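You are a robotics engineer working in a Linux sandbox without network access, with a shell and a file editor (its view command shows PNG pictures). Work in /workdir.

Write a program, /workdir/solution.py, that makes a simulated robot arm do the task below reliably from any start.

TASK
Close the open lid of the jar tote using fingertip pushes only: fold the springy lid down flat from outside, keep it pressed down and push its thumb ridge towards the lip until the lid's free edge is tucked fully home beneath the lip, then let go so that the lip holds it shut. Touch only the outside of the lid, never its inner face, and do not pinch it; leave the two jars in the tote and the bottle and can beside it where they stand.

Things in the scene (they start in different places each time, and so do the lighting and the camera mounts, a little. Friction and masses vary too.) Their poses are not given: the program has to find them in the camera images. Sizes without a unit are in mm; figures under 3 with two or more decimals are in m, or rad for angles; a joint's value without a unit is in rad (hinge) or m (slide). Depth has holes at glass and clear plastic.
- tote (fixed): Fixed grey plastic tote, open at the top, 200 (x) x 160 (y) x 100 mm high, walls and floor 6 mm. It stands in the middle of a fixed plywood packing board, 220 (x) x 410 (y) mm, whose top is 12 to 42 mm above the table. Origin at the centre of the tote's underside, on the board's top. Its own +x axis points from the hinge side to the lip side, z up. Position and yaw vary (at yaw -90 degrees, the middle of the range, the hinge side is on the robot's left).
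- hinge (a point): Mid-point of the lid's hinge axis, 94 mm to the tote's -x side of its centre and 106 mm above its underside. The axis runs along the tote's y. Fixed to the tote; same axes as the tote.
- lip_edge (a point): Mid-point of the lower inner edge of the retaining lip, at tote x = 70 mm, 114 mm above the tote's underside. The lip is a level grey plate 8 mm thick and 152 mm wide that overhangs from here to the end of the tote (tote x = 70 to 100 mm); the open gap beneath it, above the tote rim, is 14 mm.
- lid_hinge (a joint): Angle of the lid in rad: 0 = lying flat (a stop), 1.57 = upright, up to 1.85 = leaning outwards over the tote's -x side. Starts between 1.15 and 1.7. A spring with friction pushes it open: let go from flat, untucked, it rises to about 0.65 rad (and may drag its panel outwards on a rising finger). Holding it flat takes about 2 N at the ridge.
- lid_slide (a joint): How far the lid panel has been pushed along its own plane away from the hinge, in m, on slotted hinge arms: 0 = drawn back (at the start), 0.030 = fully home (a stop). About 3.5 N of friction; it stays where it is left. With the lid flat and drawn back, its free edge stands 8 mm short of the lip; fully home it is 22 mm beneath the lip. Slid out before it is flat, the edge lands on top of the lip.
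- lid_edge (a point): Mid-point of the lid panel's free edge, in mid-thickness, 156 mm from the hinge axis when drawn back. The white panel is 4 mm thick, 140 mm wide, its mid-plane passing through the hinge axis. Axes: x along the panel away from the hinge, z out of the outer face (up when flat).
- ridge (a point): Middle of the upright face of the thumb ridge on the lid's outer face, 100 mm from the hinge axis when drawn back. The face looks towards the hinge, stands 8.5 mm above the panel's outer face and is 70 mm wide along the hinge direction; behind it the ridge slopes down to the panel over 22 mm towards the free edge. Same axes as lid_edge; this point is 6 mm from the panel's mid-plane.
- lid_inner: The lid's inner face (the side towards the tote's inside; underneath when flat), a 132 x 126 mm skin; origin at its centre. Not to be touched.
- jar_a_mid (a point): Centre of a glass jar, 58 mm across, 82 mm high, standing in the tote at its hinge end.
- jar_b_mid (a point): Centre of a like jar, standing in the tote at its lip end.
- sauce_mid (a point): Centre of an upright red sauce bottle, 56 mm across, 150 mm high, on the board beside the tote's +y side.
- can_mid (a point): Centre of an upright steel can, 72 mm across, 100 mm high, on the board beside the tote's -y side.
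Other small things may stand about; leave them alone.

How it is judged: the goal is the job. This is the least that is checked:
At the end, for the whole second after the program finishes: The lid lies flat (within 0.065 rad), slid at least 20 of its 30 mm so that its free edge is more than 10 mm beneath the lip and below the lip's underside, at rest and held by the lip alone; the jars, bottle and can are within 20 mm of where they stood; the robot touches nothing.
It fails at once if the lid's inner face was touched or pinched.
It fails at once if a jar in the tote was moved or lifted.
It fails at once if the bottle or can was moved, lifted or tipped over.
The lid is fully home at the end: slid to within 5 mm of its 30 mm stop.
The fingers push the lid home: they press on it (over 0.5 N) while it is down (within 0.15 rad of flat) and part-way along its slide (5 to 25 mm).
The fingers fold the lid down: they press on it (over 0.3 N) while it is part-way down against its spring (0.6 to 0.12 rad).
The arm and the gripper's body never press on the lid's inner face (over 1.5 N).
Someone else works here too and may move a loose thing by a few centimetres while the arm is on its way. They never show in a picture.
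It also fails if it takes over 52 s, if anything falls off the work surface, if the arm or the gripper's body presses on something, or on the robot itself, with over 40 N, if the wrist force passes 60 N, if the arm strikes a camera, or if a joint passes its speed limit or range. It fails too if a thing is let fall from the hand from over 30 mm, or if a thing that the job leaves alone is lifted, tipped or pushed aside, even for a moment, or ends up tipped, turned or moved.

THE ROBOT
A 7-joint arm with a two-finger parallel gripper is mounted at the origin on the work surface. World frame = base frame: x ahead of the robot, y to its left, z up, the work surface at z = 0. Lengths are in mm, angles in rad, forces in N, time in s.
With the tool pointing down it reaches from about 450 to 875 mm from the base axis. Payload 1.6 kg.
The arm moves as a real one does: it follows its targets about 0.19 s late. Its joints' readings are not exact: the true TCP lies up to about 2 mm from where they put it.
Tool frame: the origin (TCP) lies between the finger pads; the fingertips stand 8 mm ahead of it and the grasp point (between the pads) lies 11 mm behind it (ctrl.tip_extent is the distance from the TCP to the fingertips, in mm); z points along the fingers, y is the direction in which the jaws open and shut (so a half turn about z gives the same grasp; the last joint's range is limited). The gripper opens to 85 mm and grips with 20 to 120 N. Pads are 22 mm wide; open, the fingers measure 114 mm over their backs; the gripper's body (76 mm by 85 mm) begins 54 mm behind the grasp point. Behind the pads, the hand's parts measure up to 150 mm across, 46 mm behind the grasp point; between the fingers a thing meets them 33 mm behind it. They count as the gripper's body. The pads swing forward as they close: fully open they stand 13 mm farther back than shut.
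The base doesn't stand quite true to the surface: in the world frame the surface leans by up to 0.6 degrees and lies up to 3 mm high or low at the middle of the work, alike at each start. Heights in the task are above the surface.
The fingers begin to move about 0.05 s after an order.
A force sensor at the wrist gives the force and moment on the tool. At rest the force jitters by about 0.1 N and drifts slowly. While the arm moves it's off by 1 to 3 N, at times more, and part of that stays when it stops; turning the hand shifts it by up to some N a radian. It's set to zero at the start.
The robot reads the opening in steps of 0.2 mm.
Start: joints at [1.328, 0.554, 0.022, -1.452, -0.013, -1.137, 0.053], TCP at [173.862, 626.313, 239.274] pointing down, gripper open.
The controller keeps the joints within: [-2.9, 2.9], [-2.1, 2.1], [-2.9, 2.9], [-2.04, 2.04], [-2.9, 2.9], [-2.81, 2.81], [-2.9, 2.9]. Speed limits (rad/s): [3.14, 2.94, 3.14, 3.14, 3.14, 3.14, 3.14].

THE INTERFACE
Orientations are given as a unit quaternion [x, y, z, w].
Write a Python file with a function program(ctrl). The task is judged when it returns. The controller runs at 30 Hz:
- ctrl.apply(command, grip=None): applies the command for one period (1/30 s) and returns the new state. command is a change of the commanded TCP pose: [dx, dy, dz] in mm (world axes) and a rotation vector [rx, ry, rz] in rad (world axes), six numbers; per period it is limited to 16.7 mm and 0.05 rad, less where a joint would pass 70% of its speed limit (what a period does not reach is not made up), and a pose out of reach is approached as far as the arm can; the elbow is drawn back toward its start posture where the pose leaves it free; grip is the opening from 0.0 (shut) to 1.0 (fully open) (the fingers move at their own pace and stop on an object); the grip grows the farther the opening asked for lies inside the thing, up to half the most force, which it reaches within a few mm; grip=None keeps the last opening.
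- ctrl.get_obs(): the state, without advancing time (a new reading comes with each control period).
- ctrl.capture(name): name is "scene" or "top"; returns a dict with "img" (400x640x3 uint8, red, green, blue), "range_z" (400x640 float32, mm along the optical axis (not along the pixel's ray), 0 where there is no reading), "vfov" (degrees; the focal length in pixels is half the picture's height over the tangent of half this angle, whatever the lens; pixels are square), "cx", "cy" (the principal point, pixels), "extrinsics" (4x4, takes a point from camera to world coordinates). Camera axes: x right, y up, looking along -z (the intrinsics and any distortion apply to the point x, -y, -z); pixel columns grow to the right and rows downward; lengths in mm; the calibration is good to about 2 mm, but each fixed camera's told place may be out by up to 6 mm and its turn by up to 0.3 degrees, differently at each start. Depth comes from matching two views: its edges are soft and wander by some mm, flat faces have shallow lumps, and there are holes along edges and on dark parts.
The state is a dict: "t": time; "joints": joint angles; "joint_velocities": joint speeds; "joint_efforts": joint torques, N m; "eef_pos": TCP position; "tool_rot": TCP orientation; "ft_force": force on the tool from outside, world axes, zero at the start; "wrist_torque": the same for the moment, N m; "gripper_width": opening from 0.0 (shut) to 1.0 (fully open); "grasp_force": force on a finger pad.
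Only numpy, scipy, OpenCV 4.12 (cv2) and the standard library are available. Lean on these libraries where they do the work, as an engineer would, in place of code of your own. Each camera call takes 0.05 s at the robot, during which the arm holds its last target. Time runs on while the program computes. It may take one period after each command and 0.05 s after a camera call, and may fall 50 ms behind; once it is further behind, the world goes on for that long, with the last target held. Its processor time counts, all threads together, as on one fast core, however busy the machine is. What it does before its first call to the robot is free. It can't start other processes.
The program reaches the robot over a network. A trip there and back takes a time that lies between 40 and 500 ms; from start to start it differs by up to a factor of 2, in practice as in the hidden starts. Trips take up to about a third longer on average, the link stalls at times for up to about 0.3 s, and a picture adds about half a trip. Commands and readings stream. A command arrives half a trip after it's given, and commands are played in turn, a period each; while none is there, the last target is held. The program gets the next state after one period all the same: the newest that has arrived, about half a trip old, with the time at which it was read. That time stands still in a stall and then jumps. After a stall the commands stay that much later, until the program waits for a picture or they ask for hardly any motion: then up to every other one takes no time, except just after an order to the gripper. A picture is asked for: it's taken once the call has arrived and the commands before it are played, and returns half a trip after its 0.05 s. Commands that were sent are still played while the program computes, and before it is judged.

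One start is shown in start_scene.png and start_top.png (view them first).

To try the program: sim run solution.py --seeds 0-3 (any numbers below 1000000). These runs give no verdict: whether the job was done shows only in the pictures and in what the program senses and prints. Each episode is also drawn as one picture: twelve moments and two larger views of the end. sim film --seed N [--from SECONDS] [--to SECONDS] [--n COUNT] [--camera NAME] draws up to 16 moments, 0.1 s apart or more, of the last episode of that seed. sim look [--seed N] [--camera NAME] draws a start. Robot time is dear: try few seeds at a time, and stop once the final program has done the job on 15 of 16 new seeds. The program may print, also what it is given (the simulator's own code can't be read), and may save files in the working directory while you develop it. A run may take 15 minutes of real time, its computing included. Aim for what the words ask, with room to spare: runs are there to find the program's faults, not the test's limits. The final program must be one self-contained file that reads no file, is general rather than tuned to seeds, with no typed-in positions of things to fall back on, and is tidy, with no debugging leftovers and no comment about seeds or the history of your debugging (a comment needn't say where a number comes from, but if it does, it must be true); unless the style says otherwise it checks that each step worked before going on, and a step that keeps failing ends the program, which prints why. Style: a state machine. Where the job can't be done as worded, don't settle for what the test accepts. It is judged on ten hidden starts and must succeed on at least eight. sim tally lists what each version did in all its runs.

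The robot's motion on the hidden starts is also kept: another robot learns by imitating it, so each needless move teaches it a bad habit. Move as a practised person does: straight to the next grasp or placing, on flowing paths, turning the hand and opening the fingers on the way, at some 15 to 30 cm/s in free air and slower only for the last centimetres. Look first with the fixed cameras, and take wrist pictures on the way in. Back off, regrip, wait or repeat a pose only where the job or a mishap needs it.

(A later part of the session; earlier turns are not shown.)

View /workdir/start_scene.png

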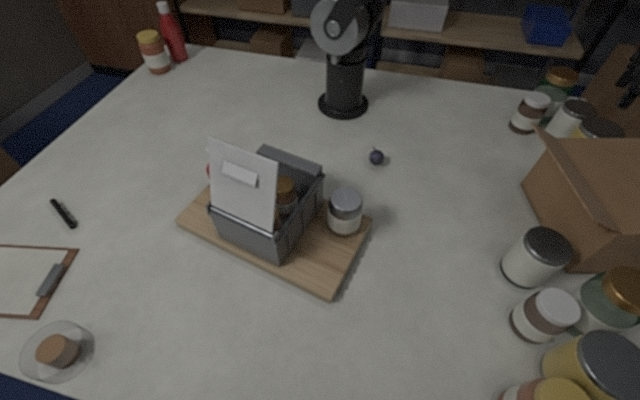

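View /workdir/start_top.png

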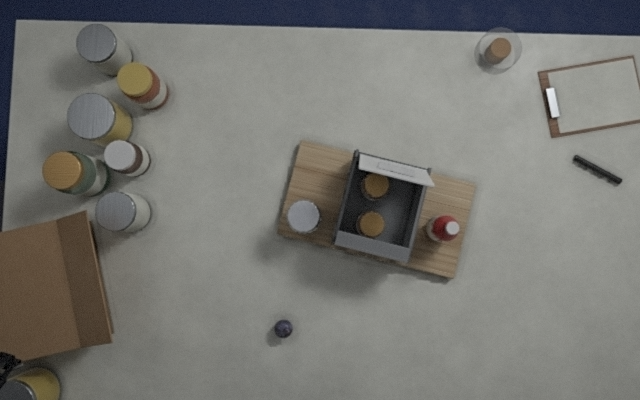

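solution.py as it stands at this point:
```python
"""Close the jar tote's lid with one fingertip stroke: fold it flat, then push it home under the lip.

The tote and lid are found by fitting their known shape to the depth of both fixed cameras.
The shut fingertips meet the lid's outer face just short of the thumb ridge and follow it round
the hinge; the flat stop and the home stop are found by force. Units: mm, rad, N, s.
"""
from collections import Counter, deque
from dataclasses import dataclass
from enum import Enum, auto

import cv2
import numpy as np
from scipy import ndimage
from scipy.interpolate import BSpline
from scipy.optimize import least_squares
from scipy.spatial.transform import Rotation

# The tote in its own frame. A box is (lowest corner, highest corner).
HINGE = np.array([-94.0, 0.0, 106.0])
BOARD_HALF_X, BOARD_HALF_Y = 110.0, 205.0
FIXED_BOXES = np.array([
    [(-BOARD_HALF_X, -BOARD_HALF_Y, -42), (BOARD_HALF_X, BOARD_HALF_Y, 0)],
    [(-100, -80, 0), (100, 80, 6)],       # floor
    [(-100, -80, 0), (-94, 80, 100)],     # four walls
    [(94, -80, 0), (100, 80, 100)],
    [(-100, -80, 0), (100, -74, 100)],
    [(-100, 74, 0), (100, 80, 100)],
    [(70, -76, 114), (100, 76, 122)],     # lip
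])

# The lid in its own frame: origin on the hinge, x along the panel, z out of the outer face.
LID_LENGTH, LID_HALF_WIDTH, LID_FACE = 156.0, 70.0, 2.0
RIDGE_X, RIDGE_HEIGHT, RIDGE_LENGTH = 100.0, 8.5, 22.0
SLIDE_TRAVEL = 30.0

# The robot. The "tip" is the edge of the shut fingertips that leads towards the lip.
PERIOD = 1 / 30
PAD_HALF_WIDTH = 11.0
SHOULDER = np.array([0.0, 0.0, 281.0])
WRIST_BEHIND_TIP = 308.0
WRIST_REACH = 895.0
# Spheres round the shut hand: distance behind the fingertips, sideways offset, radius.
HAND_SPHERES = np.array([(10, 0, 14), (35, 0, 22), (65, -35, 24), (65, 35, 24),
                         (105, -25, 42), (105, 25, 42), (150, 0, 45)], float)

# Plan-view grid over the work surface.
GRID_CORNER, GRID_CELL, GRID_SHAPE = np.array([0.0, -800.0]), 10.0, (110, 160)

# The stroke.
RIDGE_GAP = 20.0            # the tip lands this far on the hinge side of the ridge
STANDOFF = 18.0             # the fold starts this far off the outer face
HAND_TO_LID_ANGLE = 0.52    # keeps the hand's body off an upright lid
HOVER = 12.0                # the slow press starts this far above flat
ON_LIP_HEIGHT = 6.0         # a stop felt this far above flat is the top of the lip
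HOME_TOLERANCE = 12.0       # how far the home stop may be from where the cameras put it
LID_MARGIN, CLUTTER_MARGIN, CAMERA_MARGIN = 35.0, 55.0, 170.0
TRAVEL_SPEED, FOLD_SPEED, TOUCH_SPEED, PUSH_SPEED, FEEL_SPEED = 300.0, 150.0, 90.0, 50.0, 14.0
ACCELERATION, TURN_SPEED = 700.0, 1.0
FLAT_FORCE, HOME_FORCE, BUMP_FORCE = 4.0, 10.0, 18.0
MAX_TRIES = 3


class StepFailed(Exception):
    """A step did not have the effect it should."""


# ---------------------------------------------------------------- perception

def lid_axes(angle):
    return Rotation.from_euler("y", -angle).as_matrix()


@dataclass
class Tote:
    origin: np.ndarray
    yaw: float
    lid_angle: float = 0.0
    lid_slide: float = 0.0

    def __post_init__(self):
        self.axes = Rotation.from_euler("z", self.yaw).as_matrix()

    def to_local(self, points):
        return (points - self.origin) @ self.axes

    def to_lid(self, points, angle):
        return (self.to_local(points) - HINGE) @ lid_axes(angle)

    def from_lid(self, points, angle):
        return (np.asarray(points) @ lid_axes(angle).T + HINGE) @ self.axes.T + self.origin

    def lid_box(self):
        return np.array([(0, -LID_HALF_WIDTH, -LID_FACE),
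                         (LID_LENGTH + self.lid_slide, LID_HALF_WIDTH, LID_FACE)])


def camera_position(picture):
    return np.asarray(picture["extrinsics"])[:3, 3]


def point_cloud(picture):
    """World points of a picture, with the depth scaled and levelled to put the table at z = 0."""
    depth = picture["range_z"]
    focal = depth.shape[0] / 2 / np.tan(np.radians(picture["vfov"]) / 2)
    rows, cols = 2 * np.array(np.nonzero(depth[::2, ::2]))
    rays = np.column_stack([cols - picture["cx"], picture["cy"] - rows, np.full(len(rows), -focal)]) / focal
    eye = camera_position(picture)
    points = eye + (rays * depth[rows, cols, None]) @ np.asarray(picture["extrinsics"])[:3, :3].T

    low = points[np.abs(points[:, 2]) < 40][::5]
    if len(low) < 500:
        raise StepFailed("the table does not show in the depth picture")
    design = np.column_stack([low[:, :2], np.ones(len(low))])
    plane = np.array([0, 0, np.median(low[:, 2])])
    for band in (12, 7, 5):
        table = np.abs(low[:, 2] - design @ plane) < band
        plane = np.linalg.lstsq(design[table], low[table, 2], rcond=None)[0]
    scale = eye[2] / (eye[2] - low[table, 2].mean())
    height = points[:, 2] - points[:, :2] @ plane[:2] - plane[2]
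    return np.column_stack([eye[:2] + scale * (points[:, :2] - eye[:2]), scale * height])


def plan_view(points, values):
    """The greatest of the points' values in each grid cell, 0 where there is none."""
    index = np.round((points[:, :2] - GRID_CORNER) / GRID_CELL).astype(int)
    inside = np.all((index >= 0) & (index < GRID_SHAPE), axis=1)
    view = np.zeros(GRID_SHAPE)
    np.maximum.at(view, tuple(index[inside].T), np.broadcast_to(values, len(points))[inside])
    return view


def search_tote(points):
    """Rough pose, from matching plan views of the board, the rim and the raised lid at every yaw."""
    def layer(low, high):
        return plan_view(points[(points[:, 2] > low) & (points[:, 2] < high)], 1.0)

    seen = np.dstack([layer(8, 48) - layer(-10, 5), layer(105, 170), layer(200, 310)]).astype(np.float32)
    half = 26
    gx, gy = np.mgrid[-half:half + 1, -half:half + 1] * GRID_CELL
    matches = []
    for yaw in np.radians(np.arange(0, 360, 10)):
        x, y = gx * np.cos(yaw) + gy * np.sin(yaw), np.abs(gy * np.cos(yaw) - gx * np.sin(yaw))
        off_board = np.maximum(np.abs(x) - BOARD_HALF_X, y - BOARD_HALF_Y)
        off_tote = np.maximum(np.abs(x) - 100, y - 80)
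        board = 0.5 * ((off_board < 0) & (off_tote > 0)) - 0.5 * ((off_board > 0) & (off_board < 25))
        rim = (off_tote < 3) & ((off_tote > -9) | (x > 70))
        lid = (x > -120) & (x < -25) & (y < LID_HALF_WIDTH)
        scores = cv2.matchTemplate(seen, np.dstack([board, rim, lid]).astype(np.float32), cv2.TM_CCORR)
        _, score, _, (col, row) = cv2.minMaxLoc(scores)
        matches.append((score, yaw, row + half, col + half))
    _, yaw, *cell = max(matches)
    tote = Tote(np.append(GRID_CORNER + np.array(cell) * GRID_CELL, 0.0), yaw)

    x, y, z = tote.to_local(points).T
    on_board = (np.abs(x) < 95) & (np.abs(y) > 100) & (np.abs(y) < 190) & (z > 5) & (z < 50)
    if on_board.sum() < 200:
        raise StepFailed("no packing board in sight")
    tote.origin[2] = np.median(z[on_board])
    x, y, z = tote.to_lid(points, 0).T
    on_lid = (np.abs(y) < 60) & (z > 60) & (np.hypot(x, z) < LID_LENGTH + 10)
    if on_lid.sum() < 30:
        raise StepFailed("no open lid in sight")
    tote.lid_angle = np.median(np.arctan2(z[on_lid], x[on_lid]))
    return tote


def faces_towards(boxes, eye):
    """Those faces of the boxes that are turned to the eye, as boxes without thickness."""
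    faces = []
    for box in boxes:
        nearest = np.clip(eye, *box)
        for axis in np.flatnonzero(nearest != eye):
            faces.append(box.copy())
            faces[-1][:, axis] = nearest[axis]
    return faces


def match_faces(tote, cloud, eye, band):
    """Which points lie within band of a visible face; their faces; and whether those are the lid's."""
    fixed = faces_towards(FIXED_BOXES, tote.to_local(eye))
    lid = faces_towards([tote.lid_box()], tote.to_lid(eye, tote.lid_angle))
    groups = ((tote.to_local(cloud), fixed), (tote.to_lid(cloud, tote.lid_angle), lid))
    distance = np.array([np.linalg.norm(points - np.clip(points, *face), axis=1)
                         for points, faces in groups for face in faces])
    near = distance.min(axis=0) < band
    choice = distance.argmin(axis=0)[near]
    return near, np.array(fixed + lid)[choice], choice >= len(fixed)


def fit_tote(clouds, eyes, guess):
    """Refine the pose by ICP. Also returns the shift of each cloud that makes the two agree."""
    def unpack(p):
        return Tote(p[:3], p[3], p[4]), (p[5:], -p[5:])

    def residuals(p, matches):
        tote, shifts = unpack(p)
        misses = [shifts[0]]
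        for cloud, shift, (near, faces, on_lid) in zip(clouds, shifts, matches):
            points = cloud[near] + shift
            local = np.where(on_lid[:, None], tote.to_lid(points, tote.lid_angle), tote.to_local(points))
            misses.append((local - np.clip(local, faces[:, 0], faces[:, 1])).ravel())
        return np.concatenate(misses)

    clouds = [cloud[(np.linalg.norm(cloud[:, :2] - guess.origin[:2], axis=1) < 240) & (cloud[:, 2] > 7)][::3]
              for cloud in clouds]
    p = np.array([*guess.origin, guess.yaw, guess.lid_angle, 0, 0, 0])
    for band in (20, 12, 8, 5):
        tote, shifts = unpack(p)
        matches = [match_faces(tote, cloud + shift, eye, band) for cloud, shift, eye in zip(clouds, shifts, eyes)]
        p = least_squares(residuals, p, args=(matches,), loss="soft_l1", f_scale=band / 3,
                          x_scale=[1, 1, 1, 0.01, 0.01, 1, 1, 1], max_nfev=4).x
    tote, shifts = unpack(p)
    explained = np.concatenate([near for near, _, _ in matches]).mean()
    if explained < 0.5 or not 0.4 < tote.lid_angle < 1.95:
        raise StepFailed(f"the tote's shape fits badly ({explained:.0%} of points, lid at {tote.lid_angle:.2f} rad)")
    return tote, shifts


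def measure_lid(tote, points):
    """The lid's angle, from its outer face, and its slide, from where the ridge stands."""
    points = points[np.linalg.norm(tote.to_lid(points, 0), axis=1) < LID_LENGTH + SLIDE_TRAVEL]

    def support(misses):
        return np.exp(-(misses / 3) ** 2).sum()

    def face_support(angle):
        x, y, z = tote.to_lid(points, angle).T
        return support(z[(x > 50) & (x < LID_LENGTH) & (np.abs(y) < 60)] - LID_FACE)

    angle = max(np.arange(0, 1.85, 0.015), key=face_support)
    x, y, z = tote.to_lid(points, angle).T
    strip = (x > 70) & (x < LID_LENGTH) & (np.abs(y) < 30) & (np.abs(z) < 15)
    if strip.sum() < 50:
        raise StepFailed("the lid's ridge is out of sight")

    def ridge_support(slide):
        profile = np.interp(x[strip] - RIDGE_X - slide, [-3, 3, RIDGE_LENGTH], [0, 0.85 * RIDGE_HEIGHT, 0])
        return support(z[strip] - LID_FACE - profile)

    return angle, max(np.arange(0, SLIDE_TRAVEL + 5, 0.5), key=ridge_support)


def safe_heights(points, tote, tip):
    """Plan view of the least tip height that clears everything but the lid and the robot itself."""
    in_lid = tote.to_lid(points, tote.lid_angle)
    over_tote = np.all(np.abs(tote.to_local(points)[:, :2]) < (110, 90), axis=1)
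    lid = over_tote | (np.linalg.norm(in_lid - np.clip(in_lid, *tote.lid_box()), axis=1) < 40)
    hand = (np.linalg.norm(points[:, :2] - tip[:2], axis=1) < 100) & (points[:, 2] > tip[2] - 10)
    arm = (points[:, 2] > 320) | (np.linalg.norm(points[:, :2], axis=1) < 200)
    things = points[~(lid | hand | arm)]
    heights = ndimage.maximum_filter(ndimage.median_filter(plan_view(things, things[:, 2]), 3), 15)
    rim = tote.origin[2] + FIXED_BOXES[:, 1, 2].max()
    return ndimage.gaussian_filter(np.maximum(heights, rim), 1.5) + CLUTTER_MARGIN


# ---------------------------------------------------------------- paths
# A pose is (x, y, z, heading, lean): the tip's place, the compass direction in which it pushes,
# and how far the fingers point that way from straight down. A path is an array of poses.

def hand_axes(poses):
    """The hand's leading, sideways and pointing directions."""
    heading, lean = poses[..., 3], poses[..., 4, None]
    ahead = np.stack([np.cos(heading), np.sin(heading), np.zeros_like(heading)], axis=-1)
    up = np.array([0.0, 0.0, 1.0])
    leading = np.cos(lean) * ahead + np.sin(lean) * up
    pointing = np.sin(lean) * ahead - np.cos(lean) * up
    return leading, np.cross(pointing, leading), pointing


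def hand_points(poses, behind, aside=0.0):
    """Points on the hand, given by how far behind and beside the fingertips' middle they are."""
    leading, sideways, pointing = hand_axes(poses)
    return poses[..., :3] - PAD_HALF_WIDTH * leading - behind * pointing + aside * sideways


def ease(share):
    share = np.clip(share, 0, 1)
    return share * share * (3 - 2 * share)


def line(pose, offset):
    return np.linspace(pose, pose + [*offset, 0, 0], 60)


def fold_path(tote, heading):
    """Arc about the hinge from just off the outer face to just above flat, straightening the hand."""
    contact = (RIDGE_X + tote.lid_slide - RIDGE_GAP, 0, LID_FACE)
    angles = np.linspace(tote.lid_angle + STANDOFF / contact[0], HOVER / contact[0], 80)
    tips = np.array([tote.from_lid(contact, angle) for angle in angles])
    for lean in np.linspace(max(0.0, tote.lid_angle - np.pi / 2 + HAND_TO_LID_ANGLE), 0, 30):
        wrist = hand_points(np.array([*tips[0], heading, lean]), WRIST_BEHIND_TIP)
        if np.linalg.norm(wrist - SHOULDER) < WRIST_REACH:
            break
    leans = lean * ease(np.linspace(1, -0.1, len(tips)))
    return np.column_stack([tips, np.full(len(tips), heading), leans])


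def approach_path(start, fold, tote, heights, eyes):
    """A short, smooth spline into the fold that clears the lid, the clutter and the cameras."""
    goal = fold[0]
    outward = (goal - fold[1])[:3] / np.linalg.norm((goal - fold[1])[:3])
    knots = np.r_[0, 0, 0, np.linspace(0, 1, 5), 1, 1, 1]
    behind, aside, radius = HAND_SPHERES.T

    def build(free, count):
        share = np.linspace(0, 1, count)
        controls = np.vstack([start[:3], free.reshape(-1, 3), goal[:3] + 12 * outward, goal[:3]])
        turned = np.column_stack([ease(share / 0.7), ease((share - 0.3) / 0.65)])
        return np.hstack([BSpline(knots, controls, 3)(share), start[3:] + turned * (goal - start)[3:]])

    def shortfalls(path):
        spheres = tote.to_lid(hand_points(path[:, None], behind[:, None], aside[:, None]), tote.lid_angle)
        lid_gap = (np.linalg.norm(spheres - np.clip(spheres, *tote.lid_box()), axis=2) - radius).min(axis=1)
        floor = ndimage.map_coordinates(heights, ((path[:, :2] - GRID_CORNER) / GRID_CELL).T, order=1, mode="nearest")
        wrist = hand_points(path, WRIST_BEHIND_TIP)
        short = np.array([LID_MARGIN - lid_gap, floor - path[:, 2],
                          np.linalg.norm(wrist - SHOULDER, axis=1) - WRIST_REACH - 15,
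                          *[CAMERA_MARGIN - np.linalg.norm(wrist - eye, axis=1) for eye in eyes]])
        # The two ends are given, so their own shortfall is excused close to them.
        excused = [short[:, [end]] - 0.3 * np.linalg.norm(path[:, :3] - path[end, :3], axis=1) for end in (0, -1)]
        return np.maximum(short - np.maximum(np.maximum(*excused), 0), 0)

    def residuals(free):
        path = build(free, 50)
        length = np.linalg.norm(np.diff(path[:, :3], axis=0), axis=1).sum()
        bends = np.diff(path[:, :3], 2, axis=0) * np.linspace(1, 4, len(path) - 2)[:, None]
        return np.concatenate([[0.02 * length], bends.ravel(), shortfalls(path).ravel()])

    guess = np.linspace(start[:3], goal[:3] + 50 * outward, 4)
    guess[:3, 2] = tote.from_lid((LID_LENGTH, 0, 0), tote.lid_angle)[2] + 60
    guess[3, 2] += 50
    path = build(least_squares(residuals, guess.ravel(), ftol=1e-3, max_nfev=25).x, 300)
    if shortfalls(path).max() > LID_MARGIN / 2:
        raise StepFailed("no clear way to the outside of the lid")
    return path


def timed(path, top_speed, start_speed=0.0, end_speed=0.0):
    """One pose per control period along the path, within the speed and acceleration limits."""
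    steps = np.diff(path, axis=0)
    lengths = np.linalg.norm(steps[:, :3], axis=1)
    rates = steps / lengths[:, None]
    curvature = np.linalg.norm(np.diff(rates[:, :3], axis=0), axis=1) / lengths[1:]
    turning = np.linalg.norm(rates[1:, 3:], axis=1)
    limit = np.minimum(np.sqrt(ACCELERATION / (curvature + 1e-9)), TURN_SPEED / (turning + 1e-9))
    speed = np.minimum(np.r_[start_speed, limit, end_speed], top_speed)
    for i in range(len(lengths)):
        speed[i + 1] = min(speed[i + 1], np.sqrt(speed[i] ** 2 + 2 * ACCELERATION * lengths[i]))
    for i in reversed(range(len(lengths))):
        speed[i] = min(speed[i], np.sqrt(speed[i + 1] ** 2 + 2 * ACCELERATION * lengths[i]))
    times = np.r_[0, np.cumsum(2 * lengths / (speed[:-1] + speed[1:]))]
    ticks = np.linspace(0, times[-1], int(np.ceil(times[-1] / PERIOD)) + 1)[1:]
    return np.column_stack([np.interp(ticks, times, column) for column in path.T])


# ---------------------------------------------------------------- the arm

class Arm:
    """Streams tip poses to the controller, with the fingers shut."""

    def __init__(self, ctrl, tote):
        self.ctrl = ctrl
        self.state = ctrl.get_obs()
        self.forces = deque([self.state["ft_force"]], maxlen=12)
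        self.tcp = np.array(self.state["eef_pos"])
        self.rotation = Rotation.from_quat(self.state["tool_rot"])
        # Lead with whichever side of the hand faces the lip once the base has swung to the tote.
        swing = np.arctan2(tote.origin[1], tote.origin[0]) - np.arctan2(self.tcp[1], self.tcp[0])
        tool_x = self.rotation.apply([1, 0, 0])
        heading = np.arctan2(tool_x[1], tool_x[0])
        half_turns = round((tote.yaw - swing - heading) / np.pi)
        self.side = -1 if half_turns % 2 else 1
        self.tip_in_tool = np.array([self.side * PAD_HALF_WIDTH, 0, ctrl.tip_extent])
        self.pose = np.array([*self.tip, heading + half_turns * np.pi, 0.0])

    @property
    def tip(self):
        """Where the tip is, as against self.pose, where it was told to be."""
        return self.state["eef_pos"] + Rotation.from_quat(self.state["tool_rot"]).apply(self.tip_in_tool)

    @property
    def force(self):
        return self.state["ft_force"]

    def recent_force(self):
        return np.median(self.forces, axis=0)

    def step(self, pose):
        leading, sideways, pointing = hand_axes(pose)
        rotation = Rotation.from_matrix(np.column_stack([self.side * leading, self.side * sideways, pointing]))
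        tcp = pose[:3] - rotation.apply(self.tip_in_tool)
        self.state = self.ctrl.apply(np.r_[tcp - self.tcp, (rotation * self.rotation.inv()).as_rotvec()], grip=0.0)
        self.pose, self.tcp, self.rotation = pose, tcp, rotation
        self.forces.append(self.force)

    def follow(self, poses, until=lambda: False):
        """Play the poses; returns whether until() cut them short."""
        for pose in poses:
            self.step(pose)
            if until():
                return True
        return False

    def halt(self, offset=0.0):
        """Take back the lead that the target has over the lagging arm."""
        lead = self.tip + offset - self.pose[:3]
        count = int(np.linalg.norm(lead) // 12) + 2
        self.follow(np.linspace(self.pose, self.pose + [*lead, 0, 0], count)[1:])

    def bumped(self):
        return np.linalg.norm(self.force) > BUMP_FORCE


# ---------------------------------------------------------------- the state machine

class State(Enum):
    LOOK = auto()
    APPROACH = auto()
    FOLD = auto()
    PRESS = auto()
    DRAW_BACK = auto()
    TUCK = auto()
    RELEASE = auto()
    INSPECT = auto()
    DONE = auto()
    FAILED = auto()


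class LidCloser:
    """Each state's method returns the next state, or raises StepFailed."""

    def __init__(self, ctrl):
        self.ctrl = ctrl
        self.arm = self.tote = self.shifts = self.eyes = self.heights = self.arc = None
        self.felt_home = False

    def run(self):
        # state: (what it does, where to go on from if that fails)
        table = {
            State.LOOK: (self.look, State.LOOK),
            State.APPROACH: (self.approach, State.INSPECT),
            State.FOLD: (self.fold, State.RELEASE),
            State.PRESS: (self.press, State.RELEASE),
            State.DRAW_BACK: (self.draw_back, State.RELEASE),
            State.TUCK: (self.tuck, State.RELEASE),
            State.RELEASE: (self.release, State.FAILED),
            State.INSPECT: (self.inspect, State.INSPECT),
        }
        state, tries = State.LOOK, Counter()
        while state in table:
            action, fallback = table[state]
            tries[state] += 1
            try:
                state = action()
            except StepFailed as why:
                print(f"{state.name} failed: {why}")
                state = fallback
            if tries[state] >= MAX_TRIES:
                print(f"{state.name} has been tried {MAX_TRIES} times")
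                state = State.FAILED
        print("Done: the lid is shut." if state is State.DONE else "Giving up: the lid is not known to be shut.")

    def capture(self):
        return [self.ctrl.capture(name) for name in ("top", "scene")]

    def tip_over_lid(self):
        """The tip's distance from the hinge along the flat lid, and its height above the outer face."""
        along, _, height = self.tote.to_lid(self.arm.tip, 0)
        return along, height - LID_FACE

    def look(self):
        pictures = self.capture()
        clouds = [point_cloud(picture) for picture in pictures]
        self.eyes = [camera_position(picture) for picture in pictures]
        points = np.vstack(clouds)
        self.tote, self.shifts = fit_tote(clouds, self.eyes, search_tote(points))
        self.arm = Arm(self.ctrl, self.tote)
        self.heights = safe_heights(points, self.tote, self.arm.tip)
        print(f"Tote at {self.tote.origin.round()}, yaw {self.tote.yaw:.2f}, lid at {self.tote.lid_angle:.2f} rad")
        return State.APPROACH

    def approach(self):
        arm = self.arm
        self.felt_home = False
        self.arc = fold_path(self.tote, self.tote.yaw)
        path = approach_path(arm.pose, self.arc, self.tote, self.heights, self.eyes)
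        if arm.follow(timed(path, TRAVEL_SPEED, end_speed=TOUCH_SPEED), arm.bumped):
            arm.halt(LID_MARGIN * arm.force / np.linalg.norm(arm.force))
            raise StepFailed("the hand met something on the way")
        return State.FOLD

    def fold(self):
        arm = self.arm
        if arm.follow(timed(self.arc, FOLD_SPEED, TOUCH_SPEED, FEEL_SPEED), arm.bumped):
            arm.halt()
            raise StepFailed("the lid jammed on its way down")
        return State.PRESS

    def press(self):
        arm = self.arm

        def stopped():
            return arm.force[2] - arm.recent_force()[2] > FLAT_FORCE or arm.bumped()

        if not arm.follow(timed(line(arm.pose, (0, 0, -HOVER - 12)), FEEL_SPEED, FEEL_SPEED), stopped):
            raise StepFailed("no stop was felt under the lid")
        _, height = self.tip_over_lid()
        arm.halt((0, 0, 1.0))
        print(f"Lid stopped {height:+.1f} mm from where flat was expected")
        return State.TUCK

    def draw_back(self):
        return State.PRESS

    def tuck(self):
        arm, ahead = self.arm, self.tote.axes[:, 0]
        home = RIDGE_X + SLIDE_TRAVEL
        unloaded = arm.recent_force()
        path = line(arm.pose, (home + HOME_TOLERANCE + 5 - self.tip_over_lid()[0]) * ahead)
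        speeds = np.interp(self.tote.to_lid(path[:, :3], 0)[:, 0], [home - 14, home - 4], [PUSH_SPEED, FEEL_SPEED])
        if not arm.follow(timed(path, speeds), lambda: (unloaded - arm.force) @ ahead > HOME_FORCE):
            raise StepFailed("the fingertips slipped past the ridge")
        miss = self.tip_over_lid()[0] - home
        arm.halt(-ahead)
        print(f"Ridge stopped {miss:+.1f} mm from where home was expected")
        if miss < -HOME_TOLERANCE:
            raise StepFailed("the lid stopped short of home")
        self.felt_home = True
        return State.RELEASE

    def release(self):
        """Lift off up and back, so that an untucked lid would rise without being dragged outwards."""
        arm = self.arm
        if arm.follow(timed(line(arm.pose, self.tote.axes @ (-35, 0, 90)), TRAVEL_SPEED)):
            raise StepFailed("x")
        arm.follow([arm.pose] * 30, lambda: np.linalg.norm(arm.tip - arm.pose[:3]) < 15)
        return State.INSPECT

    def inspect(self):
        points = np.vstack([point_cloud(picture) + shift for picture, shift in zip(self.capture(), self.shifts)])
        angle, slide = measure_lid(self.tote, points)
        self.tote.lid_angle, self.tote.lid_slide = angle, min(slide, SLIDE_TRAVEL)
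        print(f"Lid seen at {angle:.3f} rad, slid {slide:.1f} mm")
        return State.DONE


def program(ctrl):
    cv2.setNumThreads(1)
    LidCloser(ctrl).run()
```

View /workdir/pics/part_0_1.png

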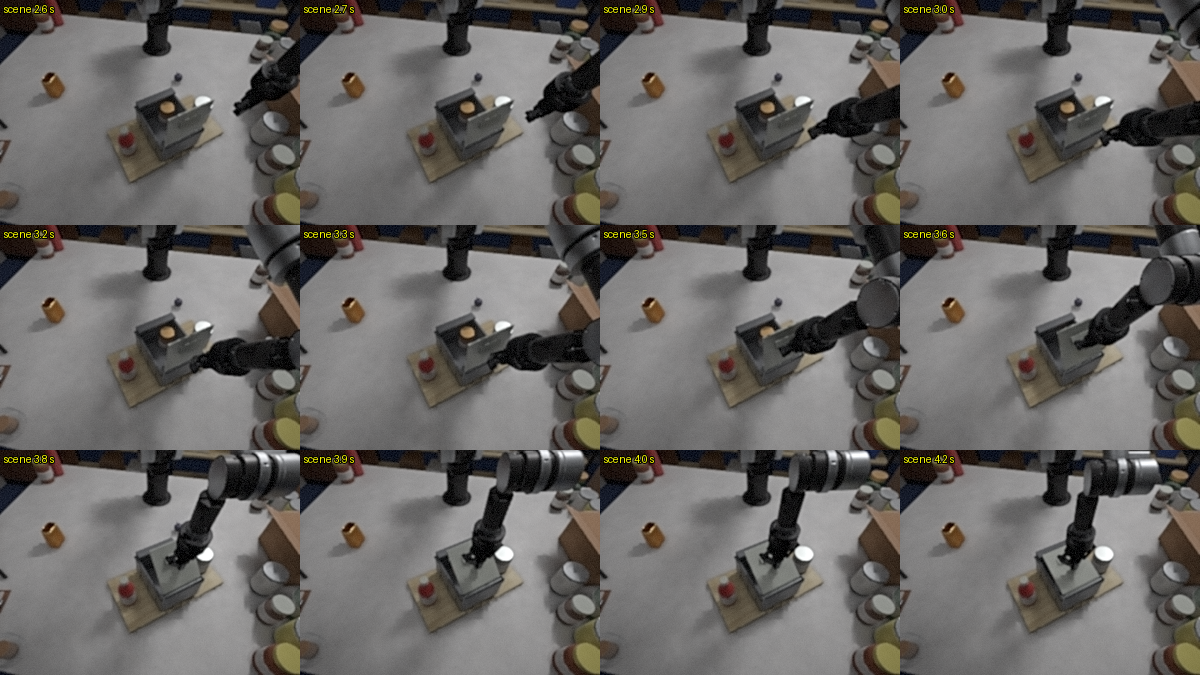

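```bash
cd /workdir; cat > ed.py <<'E'
s=open('solution.py').read()
def rep(a,b):
    global s
    assert s.count(a)==1,a
    s=s.replace(a,b)
def between(a,b,new):
    global s
    i=s.index(a);j=s.index(b,i);s=s[:i]+new+s[j:]
between("HOVER = 12.0","MAX_TRIES",'''HOVER = 8.0                 # the slow press starts this far above flat
FLAT_TOLERANCE = 8.0        # how far below its expected height the flat stop is sought
ON_LIP_ANGLE = 0.07         # a stop felt at a greater lid angle is the top of the lip
HOME_TOLERANCE = 12.0       # how far the home stop may be from where the cameras put it
SHUT_ANGLE, SHUT_SLIDE = 0.08, 26.0     # what the cameras must show at the end
LID_MARGIN, CLUTTER_MARGIN, CAMERA_MARGIN = 35.0, 55.0, 230.0
OFF_PATH = 20.0
TRAVEL_SPEED, FOLD_SPEED, TOUCH_SPEED, PUSH_SPEED, FEEL_SPEED = 300.0, 150.0, 90.0, 50.0, 14.0
ACCELERATION, TURN_SPEED, LEAN_SPEED = 700.0, 1.2, 0.6
FLAT_FORCE, HOLD_FORCE, DRAG_FORCE, HOME_FORCE, BUMP_FORCE = 4.0, 2.0, 10.0, 10.0, 12.0
STOP_STIFFNESS = 7.0        # N/mm, of the flat lid under the fingertips
''')
rep('''    turning = np.linalg.norm(rates[1:, 3:], axis=1)
    limit = np.minimum(np.sqrt(ACCELERATION / (curvature + 1e-9)), TURN_SPEED / (turning + 1e-9))
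''','''    turning = np.linalg.norm(rates[1:, 3:] / (TURN_SPEED, LEAN_SPEED), axis=1)
    limit = 1 / (np.maximum(np.sqrt(curvature / ACCELERATION), turning) + 1e-9)
''')
rep("def fold_path(tote, heading):","def fold_path(tote):")
rep("[*tips[0], heading, lean]","[*tips[0], tote.yaw, lean]")
rep("np.full(len(tips), heading)","np.full(len(tips), tote.yaw)")
between("class Arm:","# ---------------------------------------------------------------- the state",'''class Arm:
    """Streams tip poses to the controller, with the fingers shut."""

    def __init__(self, ctrl, tote):
        self.ctrl = ctrl
        state = ctrl.get_obs()
        self.states = deque([state], maxlen=12)
        self.tcp = np.array(state["eef_pos"])
        self.rotation = Rotation.from_quat(state["tool_rot"])
        # Lead with whichever side of the hand faces the lip once the base has swung to the tote.
        swing = np.arctan2(tote.origin[1], tote.origin[0]) - np.arctan2(self.tcp[1], self.tcp[0])
        tool_x = self.rotation.apply([1, 0, 0])
        heading = np.arctan2(tool_x[1], tool_x[0])
        half_turns = round((tote.yaw - swing - heading) / np.pi)
        self.side = -1 if half_turns % 2 else 1
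        self.tip_in_tool = np.array([self.side * PAD_HALF_WIDTH, 0, ctrl.tip_extent])
        self.pose = np.array([*self.tip(), heading + half_turns * np.pi, 0.0])

    def tip(self, age=0):
        """Where the tip was measured, age readings ago; self.pose is where it is told to be."""
        state = self.states[-1 - age]
        return state["eef_pos"] + Rotation.from_quat(state["tool_rot"]).apply(self.tip_in_tool)

    def is_still(self):
        """False while the link stalls, since no time passes between the readings."""
        elapsed = self.states[-1]["t"] - self.states[-4]["t"]
        return np.linalg.norm(self.tip() - self.tip(3)) < 0.4 * FEEL_SPEED * elapsed

    def force(self):
        return self.states[-1]["ft_force"]

    def recent_force(self):
        return np.median([state["ft_force"] for state in self.states], axis=0)

    def force_rise(self):
        """The force over its recent level, which is free of the sensor's slowly shifting offset."""
        return self.force() - self.recent_force()

    def bumped(self):
        return np.linalg.norm(self.force_rise()) > BUMP_FORCE

    def step(self, pose):
        leading, sideways, pointing = hand_axes(pose)
        rotation = Rotation.from_matrix(np.column_stack([self.side * leading, self.side * sideways, pointing]))
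        tcp = pose[:3] - rotation.apply(self.tip_in_tool)
        command = np.r_[tcp - self.tcp, (rotation * self.rotation.inv()).as_rotvec()]
        self.pose, self.tcp, self.rotation = pose, tcp, rotation
        self.states.append(self.ctrl.apply(command, grip=0.0))

    def follow(self, poses, until=lambda: False):
        """Play the poses; returns whether until() cut them short."""
        for pose in poses:
            self.step(pose)
            if until():
                return True
        return False

    def halt(self, offset=0.0):
        """Take back the lead that the target has over the lagging arm."""
        lead = self.pose[:3] - self.tip() - offset
        count = int(np.linalg.norm(lead) / (TRAVEL_SPEED * PERIOD)) + 2
        self.follow(np.linspace(self.pose, self.pose - [*lead, 0, 0], count)[1:])


''')
rep("        self.felt_home = False\n\n    def run","\n    def run")
rep("self.tote.to_lid(self.arm.tip, 0)","self.tote.to_lid(self.arm.tip(), 0)")
rep("self.tote, self.arm.tip)","self.tote, self.arm.tip())")
between("    def approach(self):","def program(",'''    def approach(self):
        arm = self.arm
        self.arc = fold_path(self.tote)
        path = approach_path(arm.pose, self.arc, self.tote, self.heights, self.eyes)
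        if arm.follow(timed(path, TRAVEL_SPEED, end_speed=TOUCH_SPEED), arm.bumped):
            arm.halt(STANDOFF * arm.force_rise() / np.linalg.norm(arm.force_rise()))
            raise StepFailed("the hand met something on the way")
        if np.linalg.norm(path[:, :3] - arm.tip(), axis=1).min() > OFF_PATH:
            raise StepFailed("the arm did not keep to its path")
        return State.FOLD

    def fold(self):
        arm = self.arm
        if arm.follow(timed(self.arc, FOLD_SPEED, TOUCH_SPEED, FEEL_SPEED), arm.bumped):
            arm.halt()
            raise StepFailed("the lid jammed on its way down")
        return State.PRESS

    def press(self):
        """Feel for the flat stop, then ease off to a light hold."""
        arm = self.arm
        depth = self.tote.to_lid(arm.pose[:3], 0)[2] - LID_FACE + FLAT_TOLERANCE
        poses = timed(line(arm.pose, (0, 0, -depth)), FEEL_SPEED, FEEL_SPEED)
        if not arm.follow(poses, lambda: arm.force_rise()[2] > FLAT_FORCE):
            raise StepFailed("no stop was felt under the lid")
        along, height = self.tip_over_lid()
        print(f"Lid stopped {height:+.1f} mm from where flat was expected")
        on_lip = height / along > ON_LIP_ANGLE
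        excess = arm.force_rise()[2] - (DRAG_FORCE if on_lip else HOLD_FORCE)
        arm.halt((0, 0, excess / STOP_STIFFNESS))
        return State.DRAW_BACK if on_lip else State.TUCK

    def draw_back(self):
        """The edge lies on top of the lip: drag the panel towards the hinge until it comes off."""
        arm = self.arm
        back = self.tote.from_lid((0, 0, 0), 0) - arm.pose[:3]
        arm.follow(timed(line(arm.pose, SLIDE_TRAVEL * back / np.linalg.norm(back)), PUSH_SPEED))
        if not arm.follow([arm.pose] * 30, lambda: np.linalg.norm(arm.tip() - arm.pose[:3]) < 4):
            raise StepFailed("the fingertips stuck while drawing the panel back")
        return State.PRESS

    def tuck(self):
        """Push the ridge towards the lip until the panel stands against its home stop."""
        arm, ahead = self.arm, self.tote.axes[:, 0]
        home = RIDGE_X + SLIDE_TRAVEL
        unloaded = arm.recent_force()

        def stopped():
            push = (unloaded - arm.force()) @ ahead
            return push > (HOME_FORCE if arm.is_still() else 2 * HOME_FORCE)

        path = line(arm.pose, (home + 1.5 * HOME_TOLERANCE - self.tip_over_lid()[0]) * ahead)
        speeds = np.interp(self.tote.to_lid(path[:, :3], 0)[:, 0],
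                           [home - HOME_TOLERANCE, home - 2], [PUSH_SPEED, FEEL_SPEED])
        if not arm.follow(timed(path, speeds), stopped):
            raise StepFailed("no stop was felt behind the ridge")
        miss = self.tip_over_lid()[0] - home
        arm.halt(-ahead)
        print(f"Ridge stopped {miss:+.1f} mm from where home was expected")
        if miss < -HOME_TOLERANCE:
            raise StepFailed("the lid stopped short of home")
        return State.RELEASE

    def release(self):
        """Lift off up and back, so that an untucked lid would rise without being dragged outwards."""
        arm = self.arm
        arm.follow(timed(line(arm.pose, self.tote.axes @ (-35, 0, 90)), TRAVEL_SPEED))
        if not arm.follow([arm.pose] * 45, lambda: np.linalg.norm(arm.tip() - arm.pose[:3]) < OFF_PATH):
            raise StepFailed("the hand did not lift clear")
        return State.INSPECT

    def inspect(self):
        points = np.vstack([point_cloud(picture) + shift for picture, shift in zip(self.capture(), self.shifts)])
        angle, slide = measure_lid(self.tote, points)
        self.tote.lid_angle, self.tote.lid_slide = angle, min(slide, SLIDE_TRAVEL)
        shut = angle < SHUT_ANGLE and slide >= SHUT_SLIDE
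        print(f"Lid seen at {angle:.3f} rad, slid {slide:.1f} mm: {'home' if shut else 'not home'}")
        return State.DONE if shut else State.APPROACH


''')
open('solution.py','w').write(s)
E
python3 ed.py
cat > stress.py <<'E'
import pickle,sys
from solution import *
np.set_printoptions(suppress=True,linewidth=200)
d=pickle.load(open('data/s7.pkl','rb'))
class C:
    tip_extent=8.
    def capture(s,n): return d[n][0]
    def get_obs(s): return d['obs']
m=LidCloser(C());m.look()
def rz(a): c,s=np.cos(a),np.sin(a);return np.array([[c,-s,0],[s,c,0],[0,0,1]])
def ry(a): c,s=np.cos(a),np.sin(a);return np.array([[c,0,s],[0,1,0],[-s,0,c]])
def fk(q):
    R=np.eye(3);p=np.array([0,0,281.]);ax=[];ps=[]
    for i,(sg,off) in enumerate([(1,(0,82.7,0)),(1,(0,0,0)),(1,(0,-64.4,511.6)),(-1,(0,0,417.2)),(1,(0,0,0)),(-1,(0,-45.9,0)),(1,(0,0,300.5))]):
        ax.append(sg*R[:,1 if i%2 else 2]);ps.append(p);R=R@(ry if i%2 else rz)(sg*q[i]);p=p+R@off
    ax=np.array(ax);ps=np.array(ps)
    return p,R@np.diag([-1,-1,1]),np.vstack([np.cross(ax,p-ps).T/1000,ax.T]),ps,ax
rng=np.random.default_rng(0)
for mid,N in((180,160),(270,50)):
  out=[]
  for k in range(N):
    t=Tote(np.array([rng.uniform(490,615),rng.uniform(-140,150),rng.uniform(12,42)]),np.radians(mid+rng.uniform(-50,50)),rng.choice([1.15,1.4,1.6,1.7,1.7]))
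    a=Arm(C(),t);arc=fold_path(t)
    try:p=approach_path(a.pose,arc,t,m.heights,m.eyes)
    except StepFailed as e: print('FAIL',t);continue
    T=np.vstack([timed(p,300,0,90),timed(arc,150,90,14)]);q=d['obs']['joints'].copy();q0=q.copy();v=0;cam=1e9;qm=0
    for pose in T:
        l,s,z=hand_axes(pose);R=np.column_stack([a.side*l,a.side*s,z]);tcp=pose[:3]-R@a.tip_in_tool;qq=q.copy()
        for it in range(2):
            P,Rr,J,ps,ax=fk(q);Ji=np.linalg.pinv(J);q=q+Ji@np.r_[(tcp-P)/1000,Rotation.from_matrix(R@Rr.T).as_rotvec()]+.01*(np.eye(7)-Ji@J)@((q0-q)*[0,0,1,0,0,0,0])
        v=max(v,np.abs(q-qq).max()*30/3.14);qm=max(qm,(np.abs(q)/[2.9,2.1,2.9,2.04,2.9,2.81,2.9]).max())
        cam=min(cam,min(np.linalg.norm(ps[5]+u*ax[5]-m.eyes[1]) for u in(-90,-45,0,45,90)))
    b,s,r=HAND_SPHERES.T;sp=t.to_lid(hand_points(p[:,None],b[:,None],s[:,None]),t.lid_angle);g=(np.linalg.norm(sp-np.clip(sp,*t.lid_box()),axis=2)-r)
    out.append([*t.origin,np.degrees(t.yaw),t.lid_angle,v,cam,qm,np.degrees(np.pi/2+arc[0,4]-t.lid_angle),np.min(g[sp[...,2]<0],initial=99),len(T)/30,p[:,2].max()])
  o=np.array(out);print('x y z yaw ang | v cam qlim alpha innergap T zmax');print(o.min(0).round(2),'\n',o.max(0).round(2))
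  for c,sg in((5,-1),(6,1),(8,1)): print(o[np.argsort(sg*o[:,c])[:4]].round(2))
E
OPENBLAS_NUM_THREADS=1 python3 stress.py
```

```text
Tote at [563. 113.  36.], yaw 2.73, lid at 1.27 rad
FAIL Tote(origin=array([604.09444716,  35.92437497,  33.88489683]), yaw=np.float64(3.2177326273123987), lid_angle=np.float64(1.7), lid_slide=0.0)
FAIL Tote(origin=array([588.38728844, -70.58286153,  38.29452692]), yaw=np.float64(2.371148531969956), lid_angle=np.float64(1.7), lid_slide=0.0)
FAIL Tote(origin=array([545.04714434, 136.83124317,  26.99687441]), yaw=np.float64(3.011091985327043), lid_angle=np.float64(1.7), lid_slide=0.0)
FAIL Tote(origin=array([576.74806789,  29.78907987,  33.98658231]), yaw=np.float64(3.1765433207677756), lid_angle=np.float64(1.6), lid_slide=0.0)
FAIL Tote(origin=array([559.7848685 , -27.68447463,  30.71708346]), yaw=np.float64(3.301993269473074), lid_angle=np.float64(1.6), lid_slide=0.0)
FAIL Tote(origin=array([605.85888259, -19.01914377,  23.57594824]), yaw=np.float64(3.33562867749761), lid_angle=np.float64(1.7), lid_slide=0.0)
FAIL Tote(origin=array([ 584.55838879, -106.03914167,   19.42023661]), yaw=np.float64(3.67629228099433), lid_angle=np.float64(1.7), lid_slide=0.0)
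FAIL Tote(origin=array([531.47673983, -68.75352711,  33.76225761]), yaw=np.float64(3.0995263671979196), lid_angle=np.float64(1.7), lid_slide=0.0)
x y z yaw ang | v cam qlim alpha innergap T zmax
[ 490.82 -138.21   12.08  130.03    1.15    0.17  116.18    0.73   13.12   33.92    3.37  257.47] 
 [614.39 143.17  41.91 229.95   1.7    0.46 338.87   0.94  29.79  99.     5.63 356.21]
[[553.76 -95.5   18.77 175.35   1.7    0.46 125.34   0.82  29.79  40.1    5.53 331.4 ]
 [578.89 130.3   15.45 202.9    1.7    0.46 189.87   0.79  22.1   99.     4.13 260.59]
 [597.97  63.45  20.82 206.77   1.6    0.46 173.97   0.78  29.79  99.     4.2  257.84]
 [573.49 137.94  39.77 204.82   1.7    0.46 178.09   0.78  22.1   99.     4.1  260.42]]
[[602.49 -10.12  24.2  160.65   1.7    0.44 116.18   0.82  20.82  39.48   5.27 341.1 ]
 [576.41 124.76  36.68 147.91   1.7    0.33 118.99   0.83  29.79  38.45   5.47 349.52]
 [610.76  23.05  19.77 154.17   1.6    0.45 119.06   0.82  29.79  41.19   5.3  339.53]
 [604.01 133.28  36.07 142.24   1.7    0.33 119.34   0.82  29.79  38.3    5.53 349.87]]
[[614.39 135.19  25.8  205.77   1.7    0.41 166.48   0.73  13.12  99.     4.   261.22]
 [612.6   58.81  31.51 198.84   1.7    0.42 150.27   0.75  15.68  99.     4.27 258.93]
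 [601.01 -74.5   15.74 158.83   1.7    0.44 125.14   0.82  19.53  39.14   5.3  332.83]
 [613.84 -63.24  36.92 147.31   1.7    0.43 132.66   0.81  19.53  38.07   5.4  350.56]]
x y z yaw ang | v cam qlim alpha innergap T zmax
[ 490.02 -131.8    12.36  220.02    1.15    0.15  196.88    0.8    29.79   99.      3.13  255.78] 
 [612.28 147.59  41.86 314.07   1.7    0.47 464.26   1.13  29.79  99.     4.93 270.42]
[[ 519.94  -61.51   23.27  314.07    1.7     0.47  431.85    1.13   29.79   99.      4.6   257.58]
 [ 514.96 -130.02   41.61  301.74    1.7     0.41  419.01    1.09   29.79   99.      4.8   263.22]
 [ 585.95 -116.93   15.18  305.54    1.7     0.39  374.6     1.03   29.79   99.      4.83  264.47]
 [ 566.   -113.03   19.26  300.4     1.6     0.37  382.87    1.     29.79   99.      4.6   265.04]]
[[ 558.18  -12.37   31.69  221.34    1.7     0.3   196.88    0.84   29.79   99.      4.47  261.13]
 [ 570.53  -78.45   15.9   232.54    1.7     0.22  213.83    0.84   29.79   99.      4.6   266.03]
 [ 512.67   -3.8    41.77  221.59    1.7     0.28  215.98    0.9    29.79   99.      4.4   260.74]
 [ 564.91 -131.8    22.19  220.02    1.6     0.25  223.53    0.83   29.79   99.      4.7   265.06]]
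[[ 505.55   38.71   20.14  258.52    1.7     0.25  367.34    0.94   29.79   99.      4.07  261.2 ]
 [ 584.67  105.33   16.1   294.76    1.7     0.32  366.31    0.83   29.79   99.      4.73  258.08]
 [ 514.96 -130.02   41.61  301.74    1.7     0.41  419.01    1.09   29.79   99.      4.8   263.22]
 [ 512.83   86.8    20.15  276.58    1.7     0.27  404.67    0.93   29.79   99.      3.93  260.19]]
```

```bash
cd /workdir; cat > w.py <<'E'
src=open('stress.py').read();exec(src[:src.index('rng=')])
ims=[]
for f in('456238','438701'):
    r=pickle.load(open(f'data/r_{f}.pkl','rb'));o=r['log'][-1][2];P,R,J,ps,ax=fk(o['joints']);dz=r['log'][-1][1][:3]-r['tips'][-1]
    im=np.full((600,1200,3),255,'u1')
    for pic,col in zip(r['pics'][-2:],((255,0,0),(0,0,255))):
        c=point_cloud(pic)-ps[5]-dz;A=np.column_stack([np.cross(ax[5],[0,0,1]),ax[5],[0,0,1]]);c=c@A;c=c[np.linalg.norm(c,axis=1)<220]
        for p in c:
            cv2.circle(im,(int(300+2*p[1]),int(300-2*p[2])),1,col,-1);cv2.circle(im,(int(900+2*p[1]),int(300-2*p[0])),1,col,-1)
    for k in range(0,1200,100): cv2.line(im,(k,0),(k,600),(200,200,200));cv2.line(im,(0,k),(1200,k),(200,200,200))
    ims.append(im)
cv2.imwrite('a.png',np.vstack(ims))
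E
python3 w.py
```

View /workdir/a.png

```text
Tote at [563. 113.  36.], yaw 2.73, lid at 1.27 rad
```

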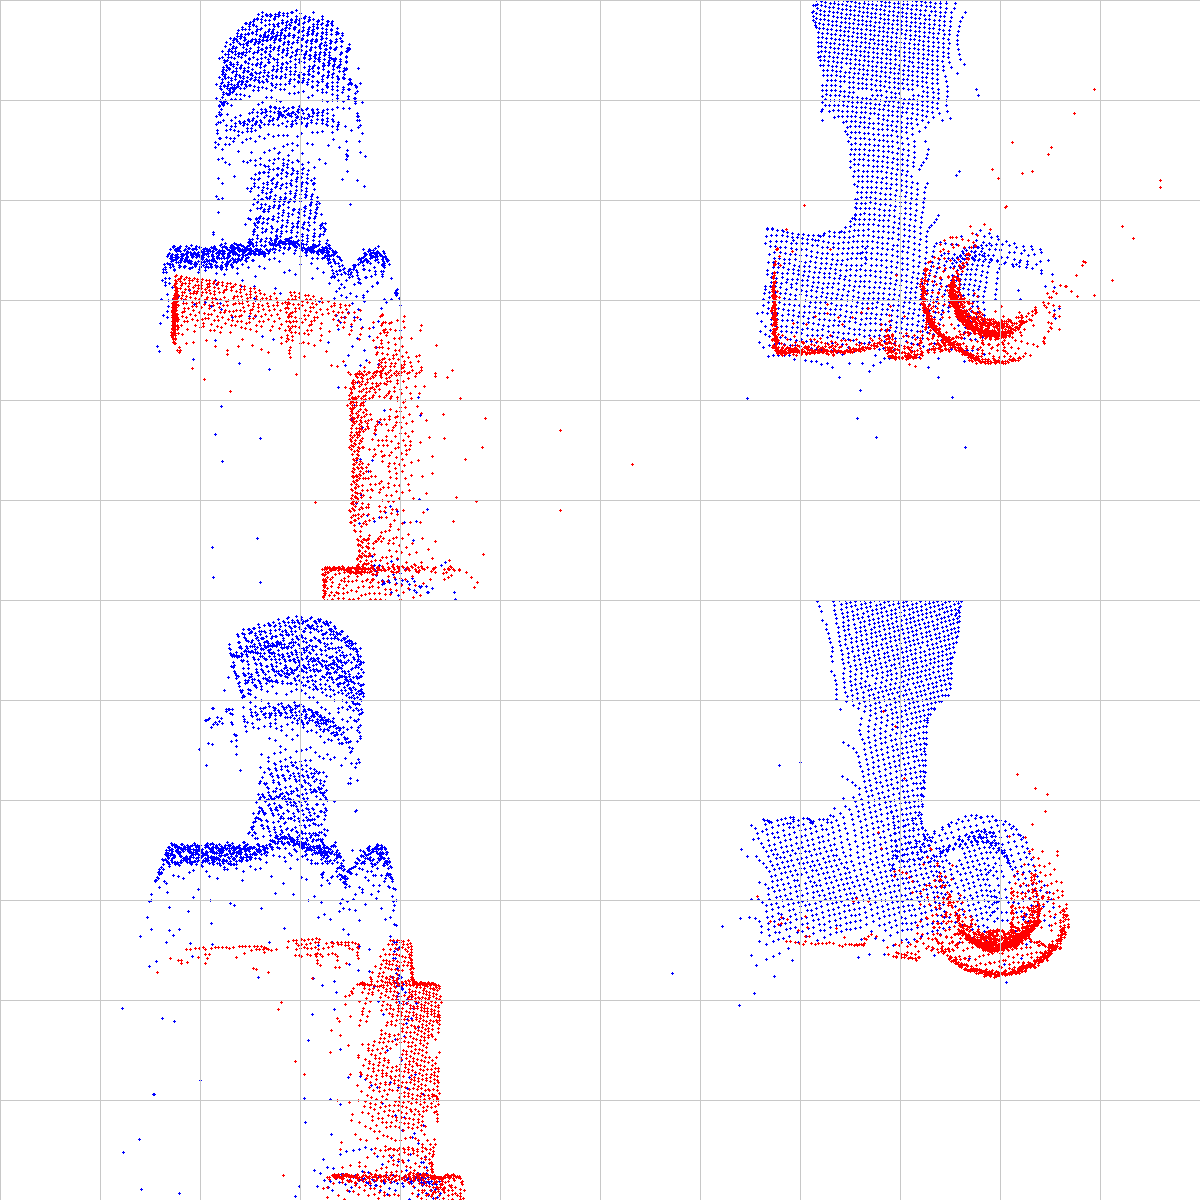

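```bash
cd /workdir; cat > ed2.py <<'E'
src=open('ed.py').read();exec(src[:src.index('between("HOVER')])
rep("WRIST_REACH = 895.0","WRIST_NEAREST, WRIST_FARTHEST = 540.0, 903.0    # comfortable distances from the shoulder")
rep("if np.linalg.norm(wrist - SHOULDER) < WRIST_REACH:","if WRIST_NEAREST < np.linalg.norm(wrist - SHOULDER) < WRIST_FARTHEST:")
between("        short = np.array([LID_MARGIN","        # The two ends",'''        reach = np.linalg.norm(wrist - SHOULDER, axis=1)
        camera_gap = np.linalg.norm(wrist[:, None] - eyes, axis=2).min(axis=1)
        short = np.array([LID_MARGIN - lid_gap, floor - path[:, 2], reach - WRIST_FARTHEST,
                          WRIST_NEAREST - reach, 0.4 * (CAMERA_MARGIN - camera_gap)])
''')
rep("55.0, 230.0","55.0, 220.0")
open('solution.py','w').write(s)
E
python3 ed2.py; sed -i 's/for u in(-90,-45,0,45,90)))/for u in(-63,-30,0,45))-30)/; s/(180,160)/(180,300)/' stress.py; OPENBLAS_NUM_THREADS=1 python3 stress.py
```

```text
Tote at [563. 113.  36.], yaw 2.73, lid at 1.27 rad
FAIL Tote(origin=array([604.09444716,  35.92437497,  33.88489683]), yaw=np.float64(3.2177326273123987), lid_angle=np.float64(1.7), lid_slide=0.0)
FAIL Tote(origin=array([588.38728844, -70.58286153,  38.29452692]), yaw=np.float64(2.371148531969956), lid_angle=np.float64(1.7), lid_slide=0.0)
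FAIL Tote(origin=array([545.04714434, 136.83124317,  26.99687441]), yaw=np.float64(3.011091985327043), lid_angle=np.float64(1.7), lid_slide=0.0)
FAIL Tote(origin=array([609.8011669 ,  67.78883802,  41.41523926]), yaw=np.float64(3.2717185541755707), lid_angle=np.float64(1.6), lid_slide=0.0)
FAIL Tote(origin=array([576.74806789,  29.78907987,  33.98658231]), yaw=np.float64(3.1765433207677756), lid_angle=np.float64(1.6), lid_slide=0.0)
FAIL Tote(origin=array([605.85888259, -19.01914377,  23.57594824]), yaw=np.float64(3.33562867749761), lid_angle=np.float64(1.7), lid_slide=0.0)
FAIL Tote(origin=array([612.28101425, -18.30640798,  41.63012609]), yaw=np.float64(2.9940051394212195), lid_angle=np.float64(1.6), lid_slide=0.0)
FAIL Tote(origin=array([601.12258225, -33.64217131,  37.25747579]), yaw=np.float64(3.150126552246435), lid_angle=np.float64(1.6), lid_slide=0.0)
FAIL Tote(origin=array([ 603.33571639, -136.1270649 ,   30.1115241 ]), yaw=np.float64(2.4387881691515063), lid_angle=np.float64(1.7), lid_slide=0.0)
x y z yaw ang | v cam qlim alpha innergap T zmax
[ 490.02 -139.44   12.08  130.02    1.15    0.16   97.82    0.73   15.68   33.72    3.3   256.46] 
 [614.55 147.59  41.91 229.95   1.7    0.5  316.24   0.94  29.79  99.     5.77 357.38]
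[[607.62  19.68  39.65 163.66   1.6    0.5   98.49   0.81  28.71  37.69   5.33 351.16]
 [578.89 130.3   15.45 202.9    1.7    0.49 185.21   0.79  24.66  99.     4.43 259.61]
 [567.07 131.37  13.85 184.53   1.7    0.49 163.24   0.8   27.23  99.     4.57 257.89]
 [601.01 -74.5   15.74 158.83   1.7    0.49 111.03   0.81  22.1   36.61   5.47 333.22]]
[[590.18 101.82  34.92 154.31   1.6    0.37  97.82   0.82  29.79  39.49   5.2  348.7 ]
 [575.55  31.31  31.86 175.46   1.7    0.48  98.4    0.81  27.23  37.04   5.57 342.94]
 [607.62  19.68  39.65 163.66   1.6    0.5   98.49   0.81  28.71  37.69   5.33 351.16]
 [593.45  17.93  31.73 166.32   1.7    0.49  98.61   0.82  24.66  36.05   5.47 344.03]]
[[614.39 135.19  25.8  205.77   1.7    0.45 164.56   0.73  15.68  99.     4.1  257.77]
 [600.77 115.89  28.49 200.61   1.7    0.46 148.87   0.75  18.25  99.     4.13 257.86]
 [612.6   58.81  31.51 198.84   1.7    0.46 126.06   0.75  18.25  99.     4.3  259.09]
 [613.84 -63.24  36.92 147.31   1.7    0.47 216.71   0.92  22.1   34.12   5.7  320.47]]
x y z yaw ang | v cam qlim alpha innergap T zmax
[ 490.37 -138.63   12.24  221.19    1.15    0.16  189.11    0.78   -7.4    99.      3.13  255.79] 
 [614.76 148.09  41.17 318.37   1.7    0.33 427.92   0.99  29.79  99.     5.17 276.2 ]
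[[ 564.    122.73   24.47  297.14    1.7     0.33  360.88    0.85   29.79   99.      4.67  258.43]
 [ 545.17  -22.17   29.68  289.19    1.7     0.32  370.18    0.91   29.79   99.      4.83  261.09]
 [ 591.6  -115.36   37.92  299.13    1.4     0.32  328.74    0.91   29.79   99.      4.17  272.44]
 [ 579.87  128.68   37.42  317.05    1.6     0.32  348.74    0.91   23.28   99.      3.87  256.61]]
[[ 538.46 -126.07   31.69  221.19    1.7     0.24  189.11    0.86   29.79   99.      4.7   267.39]
 [ 611.04 -121.39   34.8   242.87    1.7     0.18  203.08    0.82   29.79   99.      4.63  263.18]
 [ 586.89  -51.89   39.44  238.87    1.4     0.21  207.26    0.81   29.79   99.      3.83  263.92]
 [ 571.19  -33.13   29.61  235.79    1.7     0.23  221.69    0.84   29.79   99.      4.47  264.28]]
[[ 513.44  -29.86   31.78  311.34    1.7     0.24  397.26    0.96   -7.4    99.      4.    265.52]
 [ 507.78  -83.87   12.46  288.83    1.7     0.24  390.49    0.93   -7.4    99.      4.27  259.44]
 [ 501.45  -92.08   36.05  283.64    1.7     0.24  385.16    0.92   -7.4    99.      4.33  260.08]
 [ 540.77 -112.86   17.77  318.33    1.7     0.2   380.      0.96   -7.4    99.      4.23  272.  ]]
```

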